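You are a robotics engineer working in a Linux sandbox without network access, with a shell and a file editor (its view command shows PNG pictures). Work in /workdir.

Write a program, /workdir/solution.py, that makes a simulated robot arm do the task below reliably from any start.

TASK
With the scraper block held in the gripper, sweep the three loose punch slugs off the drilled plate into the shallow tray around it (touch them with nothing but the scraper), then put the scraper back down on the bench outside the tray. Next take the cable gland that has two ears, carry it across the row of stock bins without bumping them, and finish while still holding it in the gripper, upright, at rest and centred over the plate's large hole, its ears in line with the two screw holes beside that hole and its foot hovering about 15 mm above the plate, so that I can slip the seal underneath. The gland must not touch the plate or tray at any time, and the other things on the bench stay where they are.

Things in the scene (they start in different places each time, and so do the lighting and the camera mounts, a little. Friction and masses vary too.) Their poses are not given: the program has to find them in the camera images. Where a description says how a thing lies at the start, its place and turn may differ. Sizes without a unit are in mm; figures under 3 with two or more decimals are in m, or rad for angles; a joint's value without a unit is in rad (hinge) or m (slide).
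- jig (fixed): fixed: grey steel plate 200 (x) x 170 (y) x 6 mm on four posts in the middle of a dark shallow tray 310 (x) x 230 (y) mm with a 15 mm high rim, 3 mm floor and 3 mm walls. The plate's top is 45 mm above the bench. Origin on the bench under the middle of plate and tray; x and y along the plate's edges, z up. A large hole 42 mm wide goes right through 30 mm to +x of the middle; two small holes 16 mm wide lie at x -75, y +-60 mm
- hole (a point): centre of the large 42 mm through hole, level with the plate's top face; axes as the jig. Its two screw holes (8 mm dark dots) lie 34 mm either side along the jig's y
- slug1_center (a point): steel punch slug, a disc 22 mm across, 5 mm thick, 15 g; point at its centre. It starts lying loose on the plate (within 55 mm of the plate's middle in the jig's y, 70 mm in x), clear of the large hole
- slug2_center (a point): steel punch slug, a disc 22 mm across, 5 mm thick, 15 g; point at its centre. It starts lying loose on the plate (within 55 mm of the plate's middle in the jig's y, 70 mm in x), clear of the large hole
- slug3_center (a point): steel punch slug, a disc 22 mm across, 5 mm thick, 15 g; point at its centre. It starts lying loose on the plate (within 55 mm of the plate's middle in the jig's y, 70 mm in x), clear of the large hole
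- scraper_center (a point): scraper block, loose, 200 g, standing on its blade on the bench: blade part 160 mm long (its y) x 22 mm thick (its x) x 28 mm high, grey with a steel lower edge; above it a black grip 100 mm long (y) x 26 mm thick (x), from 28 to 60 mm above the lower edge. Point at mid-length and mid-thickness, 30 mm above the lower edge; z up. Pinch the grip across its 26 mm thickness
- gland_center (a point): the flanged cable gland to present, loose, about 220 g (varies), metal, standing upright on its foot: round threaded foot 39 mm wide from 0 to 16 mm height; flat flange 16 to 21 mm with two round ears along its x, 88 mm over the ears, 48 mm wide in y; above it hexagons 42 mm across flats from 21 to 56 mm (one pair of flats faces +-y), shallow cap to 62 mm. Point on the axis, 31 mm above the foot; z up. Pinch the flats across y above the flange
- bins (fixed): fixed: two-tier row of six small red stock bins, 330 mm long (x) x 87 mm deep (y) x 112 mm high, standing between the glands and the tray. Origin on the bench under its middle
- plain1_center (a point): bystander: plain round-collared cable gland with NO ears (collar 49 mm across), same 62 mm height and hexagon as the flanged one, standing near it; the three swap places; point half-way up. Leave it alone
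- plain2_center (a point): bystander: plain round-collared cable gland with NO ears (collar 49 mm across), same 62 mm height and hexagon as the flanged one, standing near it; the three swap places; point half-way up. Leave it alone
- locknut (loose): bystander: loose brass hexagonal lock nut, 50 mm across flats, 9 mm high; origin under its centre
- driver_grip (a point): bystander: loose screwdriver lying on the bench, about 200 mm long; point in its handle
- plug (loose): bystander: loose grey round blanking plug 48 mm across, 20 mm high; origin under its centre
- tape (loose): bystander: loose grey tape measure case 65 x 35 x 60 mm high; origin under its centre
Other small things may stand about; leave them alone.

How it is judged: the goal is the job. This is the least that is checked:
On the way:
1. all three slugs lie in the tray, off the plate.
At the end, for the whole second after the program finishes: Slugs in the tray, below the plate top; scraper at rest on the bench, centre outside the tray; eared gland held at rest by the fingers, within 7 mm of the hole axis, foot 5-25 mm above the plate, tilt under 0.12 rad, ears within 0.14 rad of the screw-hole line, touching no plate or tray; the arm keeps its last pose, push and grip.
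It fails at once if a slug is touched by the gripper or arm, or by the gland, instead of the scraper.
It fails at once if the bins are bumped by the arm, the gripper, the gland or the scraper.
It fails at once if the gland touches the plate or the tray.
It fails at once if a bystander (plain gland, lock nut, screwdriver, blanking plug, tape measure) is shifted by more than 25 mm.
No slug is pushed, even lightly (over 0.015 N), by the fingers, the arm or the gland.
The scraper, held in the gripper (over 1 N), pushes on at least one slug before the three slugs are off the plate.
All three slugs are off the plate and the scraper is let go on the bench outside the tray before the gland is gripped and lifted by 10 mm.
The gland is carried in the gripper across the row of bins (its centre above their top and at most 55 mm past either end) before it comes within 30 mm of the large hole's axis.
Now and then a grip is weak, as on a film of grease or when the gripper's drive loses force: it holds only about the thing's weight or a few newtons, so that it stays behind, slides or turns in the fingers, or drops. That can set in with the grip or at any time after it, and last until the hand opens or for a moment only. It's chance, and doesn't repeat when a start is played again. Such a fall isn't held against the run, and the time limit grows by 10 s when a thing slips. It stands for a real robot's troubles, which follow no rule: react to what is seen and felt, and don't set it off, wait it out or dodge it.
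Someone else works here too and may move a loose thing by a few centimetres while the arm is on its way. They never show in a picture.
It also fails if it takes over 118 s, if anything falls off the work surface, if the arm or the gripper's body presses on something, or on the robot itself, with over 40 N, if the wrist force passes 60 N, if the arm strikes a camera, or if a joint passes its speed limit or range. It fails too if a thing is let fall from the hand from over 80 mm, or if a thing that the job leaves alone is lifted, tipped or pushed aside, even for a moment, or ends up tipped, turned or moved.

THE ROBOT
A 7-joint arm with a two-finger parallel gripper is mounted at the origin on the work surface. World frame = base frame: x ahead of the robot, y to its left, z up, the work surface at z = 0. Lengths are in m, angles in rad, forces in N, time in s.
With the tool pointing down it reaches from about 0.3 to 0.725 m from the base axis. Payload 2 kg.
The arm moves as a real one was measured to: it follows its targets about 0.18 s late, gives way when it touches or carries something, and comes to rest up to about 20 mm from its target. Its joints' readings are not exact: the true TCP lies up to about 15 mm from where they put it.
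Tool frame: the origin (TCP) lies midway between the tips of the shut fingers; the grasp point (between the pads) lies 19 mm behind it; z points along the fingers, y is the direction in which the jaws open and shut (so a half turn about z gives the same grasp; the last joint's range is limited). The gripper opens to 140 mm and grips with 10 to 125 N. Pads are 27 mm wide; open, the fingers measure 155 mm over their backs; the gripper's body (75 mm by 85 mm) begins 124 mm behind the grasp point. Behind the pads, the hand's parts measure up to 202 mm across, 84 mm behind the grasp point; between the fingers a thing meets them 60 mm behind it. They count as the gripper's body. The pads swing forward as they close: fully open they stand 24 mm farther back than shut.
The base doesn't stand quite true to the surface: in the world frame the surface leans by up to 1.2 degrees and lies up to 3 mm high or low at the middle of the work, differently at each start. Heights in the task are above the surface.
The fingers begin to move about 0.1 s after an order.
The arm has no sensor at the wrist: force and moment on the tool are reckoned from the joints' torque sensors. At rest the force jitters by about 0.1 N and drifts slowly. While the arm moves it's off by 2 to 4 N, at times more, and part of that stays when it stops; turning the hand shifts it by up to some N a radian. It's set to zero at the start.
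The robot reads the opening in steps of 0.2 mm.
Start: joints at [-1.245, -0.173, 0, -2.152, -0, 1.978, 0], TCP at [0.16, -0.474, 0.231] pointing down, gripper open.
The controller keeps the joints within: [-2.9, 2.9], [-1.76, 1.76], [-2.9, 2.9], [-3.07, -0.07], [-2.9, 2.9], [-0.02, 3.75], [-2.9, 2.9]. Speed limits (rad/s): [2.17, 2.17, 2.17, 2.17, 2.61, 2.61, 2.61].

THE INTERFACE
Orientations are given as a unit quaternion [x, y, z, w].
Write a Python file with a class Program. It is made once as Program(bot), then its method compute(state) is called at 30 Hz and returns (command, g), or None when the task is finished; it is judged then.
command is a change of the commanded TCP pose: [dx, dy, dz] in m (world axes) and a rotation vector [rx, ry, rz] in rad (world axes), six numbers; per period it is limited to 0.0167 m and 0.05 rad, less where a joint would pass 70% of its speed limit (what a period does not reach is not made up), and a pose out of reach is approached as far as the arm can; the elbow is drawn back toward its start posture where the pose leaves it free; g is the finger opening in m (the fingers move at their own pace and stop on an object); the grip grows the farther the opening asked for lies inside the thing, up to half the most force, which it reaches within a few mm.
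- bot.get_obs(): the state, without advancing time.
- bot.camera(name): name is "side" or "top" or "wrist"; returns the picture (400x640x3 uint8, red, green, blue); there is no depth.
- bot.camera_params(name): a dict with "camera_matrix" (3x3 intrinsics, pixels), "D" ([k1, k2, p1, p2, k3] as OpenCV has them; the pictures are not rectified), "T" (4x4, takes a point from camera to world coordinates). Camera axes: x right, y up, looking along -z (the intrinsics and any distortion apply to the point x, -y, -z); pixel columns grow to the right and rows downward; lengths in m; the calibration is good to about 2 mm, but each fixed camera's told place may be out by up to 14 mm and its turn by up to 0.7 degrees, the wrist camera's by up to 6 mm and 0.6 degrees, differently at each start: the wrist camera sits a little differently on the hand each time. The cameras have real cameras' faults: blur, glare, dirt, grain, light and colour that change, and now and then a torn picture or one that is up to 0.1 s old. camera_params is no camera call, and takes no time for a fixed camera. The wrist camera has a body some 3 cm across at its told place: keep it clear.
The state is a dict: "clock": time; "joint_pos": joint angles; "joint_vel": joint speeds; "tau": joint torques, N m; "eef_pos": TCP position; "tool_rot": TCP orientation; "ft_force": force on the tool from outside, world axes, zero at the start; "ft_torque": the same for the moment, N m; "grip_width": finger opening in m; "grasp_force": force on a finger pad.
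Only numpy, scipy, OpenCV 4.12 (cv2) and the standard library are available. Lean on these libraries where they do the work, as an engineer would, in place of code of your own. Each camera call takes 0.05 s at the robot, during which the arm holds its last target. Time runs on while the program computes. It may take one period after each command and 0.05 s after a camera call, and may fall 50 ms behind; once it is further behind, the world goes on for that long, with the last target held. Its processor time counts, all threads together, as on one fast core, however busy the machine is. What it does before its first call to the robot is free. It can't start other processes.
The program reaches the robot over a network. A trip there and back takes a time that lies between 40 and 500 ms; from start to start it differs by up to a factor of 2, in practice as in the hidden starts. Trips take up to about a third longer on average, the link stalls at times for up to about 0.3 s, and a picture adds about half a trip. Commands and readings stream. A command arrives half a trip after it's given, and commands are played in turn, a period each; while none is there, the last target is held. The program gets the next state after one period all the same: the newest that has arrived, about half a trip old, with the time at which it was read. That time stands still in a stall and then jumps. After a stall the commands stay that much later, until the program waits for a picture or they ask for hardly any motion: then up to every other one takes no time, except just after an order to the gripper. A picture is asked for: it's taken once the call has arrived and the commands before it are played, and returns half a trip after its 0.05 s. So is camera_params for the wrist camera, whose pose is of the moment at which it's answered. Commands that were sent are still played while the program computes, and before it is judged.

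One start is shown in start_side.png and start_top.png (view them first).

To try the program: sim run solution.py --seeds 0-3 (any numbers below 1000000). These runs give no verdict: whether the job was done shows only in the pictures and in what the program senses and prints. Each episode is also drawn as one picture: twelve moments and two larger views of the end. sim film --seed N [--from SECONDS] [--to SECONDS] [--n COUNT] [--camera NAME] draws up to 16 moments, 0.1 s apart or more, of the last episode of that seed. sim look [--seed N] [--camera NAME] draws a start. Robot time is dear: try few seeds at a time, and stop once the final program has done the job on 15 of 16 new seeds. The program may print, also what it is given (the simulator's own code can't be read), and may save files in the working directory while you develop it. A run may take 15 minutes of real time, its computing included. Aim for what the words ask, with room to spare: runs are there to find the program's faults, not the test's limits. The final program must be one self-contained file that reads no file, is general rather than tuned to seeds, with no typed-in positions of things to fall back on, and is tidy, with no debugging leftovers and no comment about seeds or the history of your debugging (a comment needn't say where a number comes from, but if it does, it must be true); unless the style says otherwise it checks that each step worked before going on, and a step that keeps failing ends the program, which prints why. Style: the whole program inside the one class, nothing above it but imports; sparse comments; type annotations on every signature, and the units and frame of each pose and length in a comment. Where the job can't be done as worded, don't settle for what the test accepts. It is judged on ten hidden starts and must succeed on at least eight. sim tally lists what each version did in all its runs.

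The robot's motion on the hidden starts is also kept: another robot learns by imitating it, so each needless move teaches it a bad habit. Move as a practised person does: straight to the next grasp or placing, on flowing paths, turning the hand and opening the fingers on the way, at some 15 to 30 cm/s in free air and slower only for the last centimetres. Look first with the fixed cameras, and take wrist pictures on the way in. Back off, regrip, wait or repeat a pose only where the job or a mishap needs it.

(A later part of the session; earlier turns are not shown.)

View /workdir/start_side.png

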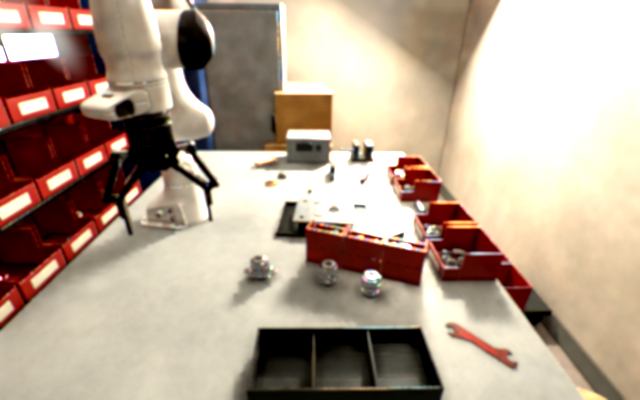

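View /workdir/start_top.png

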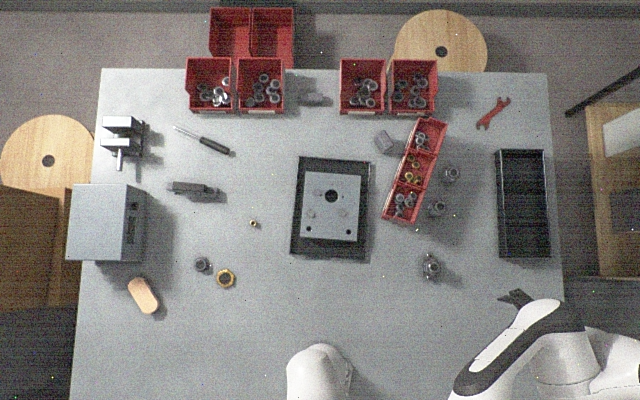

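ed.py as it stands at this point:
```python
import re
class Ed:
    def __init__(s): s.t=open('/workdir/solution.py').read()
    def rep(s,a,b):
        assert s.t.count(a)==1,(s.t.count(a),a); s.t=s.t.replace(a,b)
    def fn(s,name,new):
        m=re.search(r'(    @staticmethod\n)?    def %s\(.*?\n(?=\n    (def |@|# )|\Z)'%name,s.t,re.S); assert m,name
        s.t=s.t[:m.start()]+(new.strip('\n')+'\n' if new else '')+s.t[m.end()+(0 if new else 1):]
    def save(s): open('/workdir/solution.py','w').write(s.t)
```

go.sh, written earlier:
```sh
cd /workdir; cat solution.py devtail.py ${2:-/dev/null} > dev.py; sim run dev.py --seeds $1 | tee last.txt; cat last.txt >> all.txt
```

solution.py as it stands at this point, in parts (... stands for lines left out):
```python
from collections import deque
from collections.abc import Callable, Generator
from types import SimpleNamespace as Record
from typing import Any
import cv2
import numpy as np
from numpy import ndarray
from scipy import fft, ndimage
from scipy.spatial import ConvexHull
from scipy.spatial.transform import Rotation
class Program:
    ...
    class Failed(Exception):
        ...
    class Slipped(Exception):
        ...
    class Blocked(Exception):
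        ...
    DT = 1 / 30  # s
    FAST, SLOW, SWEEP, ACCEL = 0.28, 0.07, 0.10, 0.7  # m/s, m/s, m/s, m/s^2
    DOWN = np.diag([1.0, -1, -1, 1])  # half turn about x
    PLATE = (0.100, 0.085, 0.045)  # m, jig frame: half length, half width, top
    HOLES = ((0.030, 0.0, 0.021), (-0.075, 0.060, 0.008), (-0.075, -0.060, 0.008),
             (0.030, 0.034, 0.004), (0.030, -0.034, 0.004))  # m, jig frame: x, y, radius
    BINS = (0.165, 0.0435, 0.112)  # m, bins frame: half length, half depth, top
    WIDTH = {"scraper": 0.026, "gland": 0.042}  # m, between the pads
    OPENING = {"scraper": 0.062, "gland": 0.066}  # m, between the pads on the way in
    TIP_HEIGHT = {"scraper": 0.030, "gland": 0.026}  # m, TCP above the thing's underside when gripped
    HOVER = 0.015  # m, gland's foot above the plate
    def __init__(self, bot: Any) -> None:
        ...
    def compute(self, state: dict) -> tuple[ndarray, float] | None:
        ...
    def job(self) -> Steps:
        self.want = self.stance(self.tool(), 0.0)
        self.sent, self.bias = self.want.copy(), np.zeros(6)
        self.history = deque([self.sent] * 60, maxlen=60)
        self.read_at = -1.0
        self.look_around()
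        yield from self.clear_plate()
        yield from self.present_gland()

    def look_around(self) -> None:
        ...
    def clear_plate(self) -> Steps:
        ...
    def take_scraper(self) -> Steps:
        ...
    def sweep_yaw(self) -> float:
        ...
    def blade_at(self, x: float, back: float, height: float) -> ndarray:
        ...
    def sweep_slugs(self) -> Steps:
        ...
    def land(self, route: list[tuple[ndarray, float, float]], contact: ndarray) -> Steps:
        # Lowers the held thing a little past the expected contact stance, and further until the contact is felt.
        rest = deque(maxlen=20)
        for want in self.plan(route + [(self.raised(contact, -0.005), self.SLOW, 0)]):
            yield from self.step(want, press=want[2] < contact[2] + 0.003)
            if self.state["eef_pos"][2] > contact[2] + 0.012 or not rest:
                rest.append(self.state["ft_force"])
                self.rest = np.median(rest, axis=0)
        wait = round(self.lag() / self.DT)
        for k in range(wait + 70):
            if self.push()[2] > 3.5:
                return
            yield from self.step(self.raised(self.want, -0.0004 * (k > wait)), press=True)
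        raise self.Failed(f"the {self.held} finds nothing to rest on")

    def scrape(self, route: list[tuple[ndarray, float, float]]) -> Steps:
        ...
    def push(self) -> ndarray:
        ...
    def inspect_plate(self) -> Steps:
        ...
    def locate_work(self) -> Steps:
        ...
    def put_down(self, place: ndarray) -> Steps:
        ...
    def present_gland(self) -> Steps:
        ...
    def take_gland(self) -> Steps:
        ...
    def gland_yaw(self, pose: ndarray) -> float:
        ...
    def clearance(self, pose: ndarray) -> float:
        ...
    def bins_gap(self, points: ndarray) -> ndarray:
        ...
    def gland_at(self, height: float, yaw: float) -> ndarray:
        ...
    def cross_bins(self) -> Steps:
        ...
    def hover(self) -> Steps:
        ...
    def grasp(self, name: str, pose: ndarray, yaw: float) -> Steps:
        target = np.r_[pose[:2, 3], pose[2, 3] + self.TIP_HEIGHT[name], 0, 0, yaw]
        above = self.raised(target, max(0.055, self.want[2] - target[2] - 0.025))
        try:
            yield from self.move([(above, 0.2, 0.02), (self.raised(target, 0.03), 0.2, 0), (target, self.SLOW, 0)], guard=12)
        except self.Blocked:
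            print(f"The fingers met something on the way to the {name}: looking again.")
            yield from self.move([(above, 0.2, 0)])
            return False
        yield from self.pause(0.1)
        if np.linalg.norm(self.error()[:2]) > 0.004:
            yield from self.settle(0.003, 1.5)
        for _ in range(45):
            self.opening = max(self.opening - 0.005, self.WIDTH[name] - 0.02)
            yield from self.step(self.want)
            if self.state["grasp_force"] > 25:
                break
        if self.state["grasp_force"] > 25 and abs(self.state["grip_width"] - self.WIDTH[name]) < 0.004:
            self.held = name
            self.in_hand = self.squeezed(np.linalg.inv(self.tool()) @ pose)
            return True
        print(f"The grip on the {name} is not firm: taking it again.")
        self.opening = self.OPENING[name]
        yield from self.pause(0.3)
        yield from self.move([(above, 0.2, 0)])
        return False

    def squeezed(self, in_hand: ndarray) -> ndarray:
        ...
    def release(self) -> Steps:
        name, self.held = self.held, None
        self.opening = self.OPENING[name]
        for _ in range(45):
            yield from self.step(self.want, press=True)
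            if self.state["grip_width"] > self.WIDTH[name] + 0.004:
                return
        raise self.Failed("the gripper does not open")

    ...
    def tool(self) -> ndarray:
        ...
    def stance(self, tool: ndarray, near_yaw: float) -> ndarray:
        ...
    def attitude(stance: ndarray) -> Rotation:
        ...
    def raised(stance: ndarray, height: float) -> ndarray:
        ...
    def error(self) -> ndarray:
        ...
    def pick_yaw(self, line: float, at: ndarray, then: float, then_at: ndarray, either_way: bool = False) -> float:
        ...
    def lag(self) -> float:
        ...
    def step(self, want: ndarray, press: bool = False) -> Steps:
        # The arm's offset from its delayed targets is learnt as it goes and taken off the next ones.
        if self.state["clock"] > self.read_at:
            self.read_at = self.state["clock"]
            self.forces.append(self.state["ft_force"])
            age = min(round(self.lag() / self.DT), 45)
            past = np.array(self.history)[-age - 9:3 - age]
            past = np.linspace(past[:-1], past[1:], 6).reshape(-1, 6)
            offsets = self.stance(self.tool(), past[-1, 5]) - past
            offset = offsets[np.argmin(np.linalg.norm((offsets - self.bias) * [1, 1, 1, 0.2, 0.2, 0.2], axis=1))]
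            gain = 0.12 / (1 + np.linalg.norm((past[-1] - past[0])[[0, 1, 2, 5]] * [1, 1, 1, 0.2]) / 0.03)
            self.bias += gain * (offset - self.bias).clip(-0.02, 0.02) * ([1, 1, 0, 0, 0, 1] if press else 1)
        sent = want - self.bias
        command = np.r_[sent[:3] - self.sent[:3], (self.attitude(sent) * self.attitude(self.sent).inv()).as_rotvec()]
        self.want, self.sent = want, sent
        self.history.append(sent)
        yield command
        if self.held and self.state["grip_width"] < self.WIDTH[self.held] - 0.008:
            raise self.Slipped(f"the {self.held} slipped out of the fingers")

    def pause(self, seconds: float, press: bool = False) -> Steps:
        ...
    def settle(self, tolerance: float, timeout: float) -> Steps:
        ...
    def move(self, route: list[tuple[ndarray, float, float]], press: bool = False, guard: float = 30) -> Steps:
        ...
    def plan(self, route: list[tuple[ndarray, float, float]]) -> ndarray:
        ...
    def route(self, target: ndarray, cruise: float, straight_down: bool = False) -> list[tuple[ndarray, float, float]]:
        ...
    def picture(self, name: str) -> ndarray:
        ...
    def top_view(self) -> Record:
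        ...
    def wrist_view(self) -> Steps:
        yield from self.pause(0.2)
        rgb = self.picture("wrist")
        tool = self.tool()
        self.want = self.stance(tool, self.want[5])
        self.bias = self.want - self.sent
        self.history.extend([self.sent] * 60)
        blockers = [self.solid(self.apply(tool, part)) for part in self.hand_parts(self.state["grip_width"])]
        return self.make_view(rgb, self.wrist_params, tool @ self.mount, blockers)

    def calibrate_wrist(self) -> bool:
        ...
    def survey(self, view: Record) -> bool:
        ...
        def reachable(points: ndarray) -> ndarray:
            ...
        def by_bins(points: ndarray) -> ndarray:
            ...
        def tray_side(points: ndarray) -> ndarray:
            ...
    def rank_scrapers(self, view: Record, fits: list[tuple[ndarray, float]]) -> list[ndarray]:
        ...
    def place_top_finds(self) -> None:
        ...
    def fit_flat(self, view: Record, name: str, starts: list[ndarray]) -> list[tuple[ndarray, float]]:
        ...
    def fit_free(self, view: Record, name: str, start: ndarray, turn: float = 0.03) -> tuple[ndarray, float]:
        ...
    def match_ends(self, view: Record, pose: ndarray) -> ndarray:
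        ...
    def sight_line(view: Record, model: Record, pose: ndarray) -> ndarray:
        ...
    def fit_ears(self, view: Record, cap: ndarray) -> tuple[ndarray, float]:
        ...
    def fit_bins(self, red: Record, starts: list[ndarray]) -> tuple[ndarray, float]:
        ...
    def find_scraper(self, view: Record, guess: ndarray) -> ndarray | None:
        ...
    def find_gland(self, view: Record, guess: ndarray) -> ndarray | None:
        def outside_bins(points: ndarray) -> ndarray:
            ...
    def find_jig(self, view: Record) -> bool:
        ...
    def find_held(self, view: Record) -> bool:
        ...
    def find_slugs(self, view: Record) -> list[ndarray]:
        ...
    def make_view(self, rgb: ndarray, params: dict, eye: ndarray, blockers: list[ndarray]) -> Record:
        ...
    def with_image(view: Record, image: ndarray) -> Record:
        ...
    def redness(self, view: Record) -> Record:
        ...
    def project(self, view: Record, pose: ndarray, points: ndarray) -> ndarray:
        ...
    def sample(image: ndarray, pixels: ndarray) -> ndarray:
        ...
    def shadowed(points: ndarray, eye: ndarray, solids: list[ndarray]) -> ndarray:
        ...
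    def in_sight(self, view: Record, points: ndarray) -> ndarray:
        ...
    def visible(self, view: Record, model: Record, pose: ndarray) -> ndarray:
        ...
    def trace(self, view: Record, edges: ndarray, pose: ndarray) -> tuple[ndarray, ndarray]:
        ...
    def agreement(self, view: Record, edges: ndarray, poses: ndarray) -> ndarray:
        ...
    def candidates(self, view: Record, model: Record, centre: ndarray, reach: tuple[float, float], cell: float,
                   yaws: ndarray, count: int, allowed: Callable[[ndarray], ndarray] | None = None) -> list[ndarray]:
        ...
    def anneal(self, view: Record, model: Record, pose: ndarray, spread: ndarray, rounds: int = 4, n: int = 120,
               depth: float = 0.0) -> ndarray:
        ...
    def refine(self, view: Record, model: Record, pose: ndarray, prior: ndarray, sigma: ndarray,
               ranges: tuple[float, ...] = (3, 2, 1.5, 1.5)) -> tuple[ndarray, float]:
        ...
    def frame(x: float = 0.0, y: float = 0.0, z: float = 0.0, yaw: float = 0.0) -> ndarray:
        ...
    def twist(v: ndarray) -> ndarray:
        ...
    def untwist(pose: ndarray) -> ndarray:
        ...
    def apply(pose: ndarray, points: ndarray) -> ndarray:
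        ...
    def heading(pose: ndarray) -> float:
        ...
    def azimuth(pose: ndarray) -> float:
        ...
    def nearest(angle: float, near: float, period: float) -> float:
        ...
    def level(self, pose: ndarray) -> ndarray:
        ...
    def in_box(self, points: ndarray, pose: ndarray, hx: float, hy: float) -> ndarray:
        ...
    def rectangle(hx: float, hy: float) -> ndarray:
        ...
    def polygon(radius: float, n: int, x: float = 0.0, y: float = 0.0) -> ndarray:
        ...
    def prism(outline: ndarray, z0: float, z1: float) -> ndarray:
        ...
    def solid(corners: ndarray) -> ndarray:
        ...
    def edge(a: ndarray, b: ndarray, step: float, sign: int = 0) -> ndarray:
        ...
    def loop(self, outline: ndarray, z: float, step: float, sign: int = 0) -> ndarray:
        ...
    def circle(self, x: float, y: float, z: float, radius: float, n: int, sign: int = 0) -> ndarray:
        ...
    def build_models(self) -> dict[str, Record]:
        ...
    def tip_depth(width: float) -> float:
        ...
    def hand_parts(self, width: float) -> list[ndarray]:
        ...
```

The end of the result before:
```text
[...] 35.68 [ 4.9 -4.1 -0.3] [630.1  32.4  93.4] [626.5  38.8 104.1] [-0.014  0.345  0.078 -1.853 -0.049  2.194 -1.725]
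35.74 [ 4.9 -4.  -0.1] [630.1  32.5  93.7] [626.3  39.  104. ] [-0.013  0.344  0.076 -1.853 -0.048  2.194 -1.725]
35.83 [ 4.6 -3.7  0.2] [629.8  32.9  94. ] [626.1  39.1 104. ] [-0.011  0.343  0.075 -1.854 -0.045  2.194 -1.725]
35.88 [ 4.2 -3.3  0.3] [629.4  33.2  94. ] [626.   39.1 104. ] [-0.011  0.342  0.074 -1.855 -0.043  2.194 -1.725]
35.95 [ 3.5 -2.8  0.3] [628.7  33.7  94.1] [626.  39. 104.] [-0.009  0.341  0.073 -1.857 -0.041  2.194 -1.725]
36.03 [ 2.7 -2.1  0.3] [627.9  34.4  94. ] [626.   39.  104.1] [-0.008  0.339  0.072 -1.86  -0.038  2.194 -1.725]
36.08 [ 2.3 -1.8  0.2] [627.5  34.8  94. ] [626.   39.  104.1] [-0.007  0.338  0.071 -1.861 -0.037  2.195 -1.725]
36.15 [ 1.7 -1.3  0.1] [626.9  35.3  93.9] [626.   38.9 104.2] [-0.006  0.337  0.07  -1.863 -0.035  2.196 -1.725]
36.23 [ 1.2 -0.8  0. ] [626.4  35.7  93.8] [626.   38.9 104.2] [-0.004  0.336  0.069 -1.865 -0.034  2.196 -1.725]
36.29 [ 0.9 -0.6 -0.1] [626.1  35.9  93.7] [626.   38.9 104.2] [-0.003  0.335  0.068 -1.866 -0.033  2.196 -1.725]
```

```bash
cd /workdir; python3 - <<'E'
from ed import Ed
e=Ed()
e.rep("self.raised(contact, -0.005), self.SLOW","self.raised(contact, -0.012), self.SLOW")
e.rep("if self.push()[2] > 3.5:","if self.push()[2] > 3:")
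e.rep("yield from self.pause(0.2)\n        rgb","yield from self.pause(0.3)\n        rgb")
e.rep("        if self.state[\"clock\"] > self.read_at:","        self.pressing = round(self.lag() / self.DT) + 6 if press else max(0, self.pressing - 1)\n        if self.state[\"clock\"] > self.read_at:")
e.rep("0, 0, 0, 1] if press else 1)","0, 0, 0, 1] if self.pressing else 1)")
e.rep("        self.read_at = -1.0\n","        self.read_at, self.pressing = -1.0, 0\n")
e.rep("""            yield from self.step(self.want, press=True)
            if self.state["grip_width"] >""","""            yield from self.step(self.raised(self.want, np.clip(self.error()[2], 0, 0.001)), press=True)
            if self.state["grip_width"] >""")
e.save()
E
bash go.sh 2-7
```

```text
seed 2: ran (41.63 s, 0.5 s of it while the program computed)
  peaks (forces smoothed over 0.04 s; joint_speed as a share of its limit): {'wrist_N': 6.25, 'joint_speed': 0.51}; upsets: ['scraper was moved 19 mm at 6.9 s']
  printed:
    DIR /workdir/d/run_1799218882_11862
    0.5 cal True [ 0.0068 -0.0014 -0.0019  0.0021 -0.001   0.0038]
    5.5 scraper None trips [0.21 0.23 0.26]
    7.9 scraper (array([0.4787, 0.3986, 0.0075]), array([-0.02  , -0.0054, -0.0159]), array([0.5327])) trips [0.21 0.23 0.26 0.24]
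    9.8 grasp scraper True err [ 0.0024  0.0009  0.0029 -0.0085 -0.0046 -0.0108] w 0.0239 F 63.2
    13.1 held True 0.69 [ 0.0001  0.0032 -0.001  -0.0153 -0.0006  0.0006]
    13.1 jig True 0.94 [-0.0003 -0.0058  0.0026  0.0058 -0.017  -0.0039]
    13.1 slugs [array([-0.0323,  0.0595]), array([-0.049 , -0.0639]), array([-0.0197, -0.0242])]
    19.0 held True 0.72 [ 0.0002  0.001  -0.0006  0.0101 -0.0006 -0.0003]
    19.0 jig True 0.95 [-0.0023 -0.0032  0.0007 -0.0028  0.0078 -0.003 ]
    19.0 slugs []
    26.6 gland (array([ 0.3986, -0.3651, -0.0006]), array([-0.0065, -0.004 , -0.007 ]), array([0.7263]), 'room', [0.022, 0.028, 0.031])
    30.2 grasp gland True err [ 0.004   0.0007 -0.001   0.0091 -0.0083 -0.0029] w 0.0400 F 63.1
    34.0 held True 0.71 [ 0.0027 -0.      0.0022 -0.001   0.0033 -0.0006]
    34.0 jig True 0.92 [ 0.0043  0.0005  0.     -0.001   0.005  -0.0024]
    34.0    FOOT [-0.0127 -0.0013  0.0522  0.0016  0.0056  1.5752]
    36.1 held True 0.68 [ 0.0002  0.0001  0.0009 -0.0004  0.0026 -0.0003]
    36.1 jig True 0.91 [-0.0033  0.002  -0.0023 -0.0028 -0.0069  0.0036]
    36.1    FOOT [ 0.005  -0.0034  0.0176  0.0012  0.0102  1.5693]
    38.8 held True 0.68 [-0.0002 -0.0001 -0.0002 -0.0006  0.0021 -0.0003]
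    38.8 jig True 0.9 [-0.0007  0.0009  0.0006  0.0015  0.0017 -0.0013]
    38.8    FOOT [ 0.004  -0.0022  0.0126 -0.008   0.0063  1.5651]
    40.2 held True 0.68 [ 0.     -0.0001  0.0002 -0.0006  0.001  -0.0003]
    40.2 jig True 0.9 [ 0.0003 -0.0005 -0.0003 -0.0033  0.0029  0.0022]
    40.2    FOOT [-0.0007 -0.0001  0.0158 -0.004  -0.0027  1.5564]
    Done: the gland hovers over the large hole.
seed 3: ran (39.45 s, 0.49 s of it while the program computed)
  peaks (forces smoothed over 0.04 s; joint_speed as a share of its limit): {'wrist_N': 10.71, 'joint_speed': 0.33}; upsets: ['scraper was moved 25 mm at 4.2 s']
  printed:
    DIR /workdir/d/run_1799218882_11863
    0.6 cal True [ 0.0025 -0.0001 -0.0055  0.0015  0.0004  0.0027]
    5.6 scraper (array([ 0.5346,  0.2924, -0.0003]), array([0.0114, 0.0309, 0.0085]), array([0.6142])) trips [0.24 0.26 0.3 ]
    7.8 grasp scraper True err [ 0.0024 -0.0014  0.0018 -0.0062  0.0003  0.0001] w 0.0242 F 62.3
    10.7 held True 0.67 [-0.0001  0.001   0.0029 -0.004  -0.0006  0.0021]
    10.7 jig True 0.92 [ 0.0093  0.0046  0.0061 -0.0033 -0.0264 -0.0068]
    10.7 slugs [array([-0.0405, -0.0461]), array([-0.0499,  0.0313])]
    16.5 held True 0.73 [-0.0003  0.0009 -0.0029 -0.0038 -0.0007  0.0012]
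    16.5 jig True 0.9 [-0.0011 -0.0033  0.0033 -0.0019  0.0035 -0.0036]
    16.5 slugs []
    23.9 gland (array([ 0.5095, -0.4568,  0.0018]), array([-0.003 ,  0.0012,  0.0418]), array([0.5151]), 'room', [0.044, 0.05, 0.068])
    26.0 grasp gland True err [ 0.001  -0.0012  0.0041  0.002   0.0071 -0.0188] w 0.0396 F 63.5
    29.9 held True 0.59 [ 0.0033 -0.      0.0014 -0.0002  0.0082  0.0004]
    29.9 jig True 0.9 [-0.0003  0.001  -0.0039  0.0013  0.0217  0.0005]
    29.9    FOOT [-0.0114  0.0011  0.0531 -0.016  -0.0011  1.5748]
    32.8 held True 0.63 [-0.0004  0.0001 -0.0007 -0.      0.0069  0.0003]
    32.8 jig True 0.91 [-0.0003  0.0033  0.0001 -0.0032 -0.0097  0.0016]
    32.8    FOOT [ 0.003  -0.0058  0.014  -0.0085  0.0111  1.563 ]
    35.5 held True 0.65 [-0.0001  0.      0.0006  0.0001  0.0053  0.0004]
    35.5 jig True 0.92 [-0.0003 -0.0006 -0.0001 -0.001   0.0021  0.0026]
    35.5    FOOT [ 0.0036 -0.0005  0.0147 -0.0053  0.0035  1.5647]
    38.0 held True 0.67 [-0.0002 -0.     -0.0004  0.0001  0.0043  0.0004]
    38.0 jig True 0.91 [-0.0001  0.0003  0.     -0.0009  0.002   0.0001]
    38.0    FOOT [ 0.0005 -0.0006  0.0144 -0.0041  0.0023  1.5707]
    Done: the gland hovers over the large hole.
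seed 4: ran (29.73 s, 0.55 s of it while the program computed)
  peaks (forces smoothed over 0.04 s; joint_speed as a share of its limit): {'wrist_N': 9.54, 'joint_speed': 0.45}
  printed:
    DIR /workdir/d/run_1799218882_11864
    0.5 cal True [ 0.0014 -0.0002  0.0016 -0.0003  0.0006  0.001 ]
    5.9 scraper (array([0.6158, 0.2956, 0.0033]), array([ 0.0141, -0.0146, -0.0167]), array([0.6814])) trips [0.23 0.24 0.37]
    8.4 grasp scraper True err [ 0.0012 -0.0001  0.0026 -0.0038  0.0027  0.0003] w 0.0239 F 63.3
    11.0 held True 0.73 [ 0.      0.0037 -0.0009 -0.0089 -0.0007  0.0022]
    11.0 jig True 0.91 [ 0.0196  0.0008  0.0048 -0.0064 -0.0069  0.0014]
    11.0 slugs [array([0.02  , 0.0534]), array([-0.0572,  0.0372]), array([-0.0253, -0.0021]), array([-0.0709,  0.0574])]
    16.9 held True 0.71 [-0.0001 -0.0004 -0.0016 -0.0119 -0.0006  0.0018]
    16.9 jig True 0.95 [ 0.0012 -0.0023  0.0029  0.0001  0.0032  0.0059]
    16.9 slugs []
    23.7 gland (array([ 0.5905, -0.3576,  0.0129]), array([ 0.0008, -0.0105,  0.0081]), array([0.7122]), 'room', [0.002, 0.033, 0.024])
    27.3 grasp gland True err [ 0.0019 -0.0013  0.0006  0.0001 -0.0019  0.0051] w 0.0396 F 63.4
    Stopped: the gland slipped out of the fingers.
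seed 5: ran (38.91 s, 0.67 s of it while the program computed)
  peaks (forces smoothed over 0.04 s; joint_speed as a share of its limit): {'wrist_N': 7.62, 'joint_speed': 0.52}
  printed:
    DIR /workdir/d/run_1799218882_11866
    0.6 cal True [-0.0014 -0.0015 -0.001   0.0025  0.0001  0.0069]
    6.0 scraper (array([0.4244, 0.4301, 0.0095]), array([-0.0027, -0.0082,  0.0028]), array([0.5872])) trips [0.29 0.2  0.23]
    7.9 grasp scraper True err [ 0.0024  0.0021  0.0038 -0.0037  0.     -0.0032] w 0.0239 F 62.7
    10.6 held True 0.59 [ 0.0001  0.0024 -0.0008 -0.0069  0.0006  0.0021]
    10.6 jig True 0.88 [ 0.011   0.0008  0.0048  0.01   -0.0138  0.0042]
    10.6 slugs [array([-0.0688, -0.0011]), array([-0.0505,  0.0463]), array([-0.004 ,  0.0201])]
    17.1 held True 0.69 [ 0.0004 -0.0014 -0.0019 -0.0181  0.0001 -0.0004]
    17.1 jig True 0.92 [-0.0013  0.0001  0.0004 -0.0069  0.0052 -0.0019]
    17.1 slugs []
    24.2 gland (array([ 0.5634, -0.4146, -0.0003]), array([-0.0102,  0.0018, -0.0232]), array([0.5933]), 'room', [0.003, -0.003, 0.011])
    27.4 grasp gland True err [ 0.0017 -0.0018  0.0012  0.0009  0.003  -0.001 ] w 0.0398 F 63.7
    31.9 held True 0.71 [-0.0008  0.0003 -0.001  -0.0026 -0.0005  0.0002]
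    31.9 jig True 0.91 [ 0.0035 -0.0012  0.0007 -0.0013  0.0028  0.0003]
    31.9    FOOT [-0.0068 -0.0073  0.0485  0.0008 -0.0049 -1.5559]
    34.8 held True 0.6 [-0.0001  0.0003 -0.0009 -0.0003 -0.0007  0.0003]
    34.8 jig True 0.9 [-0.0051  0.0018 -0.0023  0.0015 -0.0003  0.0003]
    34.8    FOOT [ 0.0073 -0.0012  0.015  -0.0057 -0.005  -1.5839]
    37.5 held True 0.62 [ 0.0003 -0.0006  0.0011 -0.0027 -0.0005  0.    ]
    37.5 jig True 0.9 [-0.0002 -0.0003  0.0001 -0.0002  0.0006  0.0027]
    37.5    FOOT [ 0.0005 -0.0002  0.0159 -0.0025  0.0009 -1.5752]
    Done: the gland hovers over the large hole.
seed 6: ran (31.77 s, 0.56 s of it while the program computed)
  peaks (forces smoothed over 0.04 s; joint_speed as a share of its limit): {'wrist_N': 11.16, 'joint_speed': 0.4}
  printed:
    DIR /workdir/d/run_1799218964_13493
    0.5 cal True [ 0.0026 -0.0019 -0.0072 -0.0002  0.0001 -0.0012]
    5.5 scraper (array([0.5208, 0.301 , 0.0141]), array([-0.0124, -0.0087,  0.0033]), array([0.4745])) trips [0.22 0.18 0.22]
    7.3 grasp scraper True err [ 0.0019  0.0005  0.0028 -0.0054  0.0005 -0.0012] w 0.0234 F 62.2
    10.0 held True 0.6 [-0.0001 -0.0025 -0.0084 -0.0051  0.0007  0.0012]
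    10.0 jig True 0.91 [ 0.0142  0.0004 -0.0003 -0.0031 -0.0074 -0.013 ]
    10.0 slugs [array([0.0103, 0.0623]), array([-0.0417,  0.0045]), array([-0.0081, -0.0486]), array([-0.0719,  0.0578])]
    15.9 held True 0.63 [ 0.0002 -0.0008 -0.0033  0.0014  0.0007  0.0014]
    15.9 jig True 0.91 [-0.0015 -0.0011  0.0022 -0.0004  0.005  -0.0023]
    15.9 slugs []
    23.1 gland (array([ 0.5209, -0.3997,  0.009 ]), array([-0.0042, -0.0015, -0.0132]), array([0.5966]), 'room', [0.025, 0.018, -0.0])
    25.1 grasp gland True err [ 0.0028  0.0006  0.0027  0.0093 -0.0028  0.0026] w 0.0396 F 63.5
    28.8 held True 0.59 [ 0.      0.0002 -0.0018 -0.0006  0.0039  0.0004]
    28.8 jig True 0.83 [ 0.0014 -0.0016 -0.0013  0.0006  0.0007 -0.0018]
    28.8    FOOT [-0.0111 -0.0003  0.0496 -0.0004  0.0107  1.5739]
    30.4 held True 0.63 [-0.0002 -0.     -0.0002 -0.0008  0.0044  0.0006]
    30.4 jig True 0.82 [-0.0012  0.0018 -0.0004  0.0021  0.      0.0033]
    30.4    FOOT [ 0.0006 -0.002   0.0126 -0.0039  0.0078  1.5692]
    Done: the gland hovers over the large hole.
seed 7: ran (30.32 s, 0.58 s of it while the program computed)
  peaks (forces smoothed over 0.04 s; joint_speed as a share of its limit): {'wrist_N': 25.31, 'joint_speed': 0.58}
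  printed:
    DIR /workdir/d/run_1799218971_13703
    0.5 cal True [ 0.0031  0.0011 -0.0044 -0.0028 -0.0003 -0.0034]
    5.9 scraper (array([ 0.6188,  0.3567, -0.0103]), array([ 0.0202, -0.0208, -0.0196]), array([0.5525])) trips [0.22 0.21 0.31]
    8.6 grasp scraper True err [ 0.0003  0.      0.0016 -0.0032  0.0032 -0.017 ] w 0.0251 F 61.0
    11.4 held True 0.62 [0.0002 0.0063 0.0129 0.0023 0.0002 0.0013]
    11.4 jig True 0.92 [ 0.0115  0.0005  0.0142  0.0133 -0.0193 -0.0129]
    11.4 slugs [array([0.0232, 0.0526]), array([-0.0327,  0.0401])]
    18.4 held True 0.76 [-0.0003  0.0001  0.0096 -0.008  -0.0001  0.0003]
    18.4 jig True 0.94 [-0.0011  0.0001  0.0001 -0.0032  0.0103 -0.0036]
    18.4 slugs []
    25.6 gland (array([ 0.5603, -0.3884,  0.002 ]), array([-0.0057, -0.0044, -0.0138]), array([0.5007]), 'room', [0.048, 0.014, 0.013])
    27.7 grasp gland True err [ 0.0022 -0.002   0.002   0.0015  0.0035  0.0033] w 0.0412 F 25.6
    Stopped: the gland slipped out of the fingers.
seed 2 drawn, picture: /workdir/pics/film_11_2.png
seed 3 drawn, picture: /workdir/pics/film_11_3.png
seed 4 drawn, picture: /workdir/pics/film_11_4.png
seed 5 drawn, picture: /workdir/pics/film_11_5.png
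seed 6 drawn, picture: /workdir/pics/film_11_6.png
seed 7 drawn, picture: /workdir/pics/film_11_7.png
6 run
```

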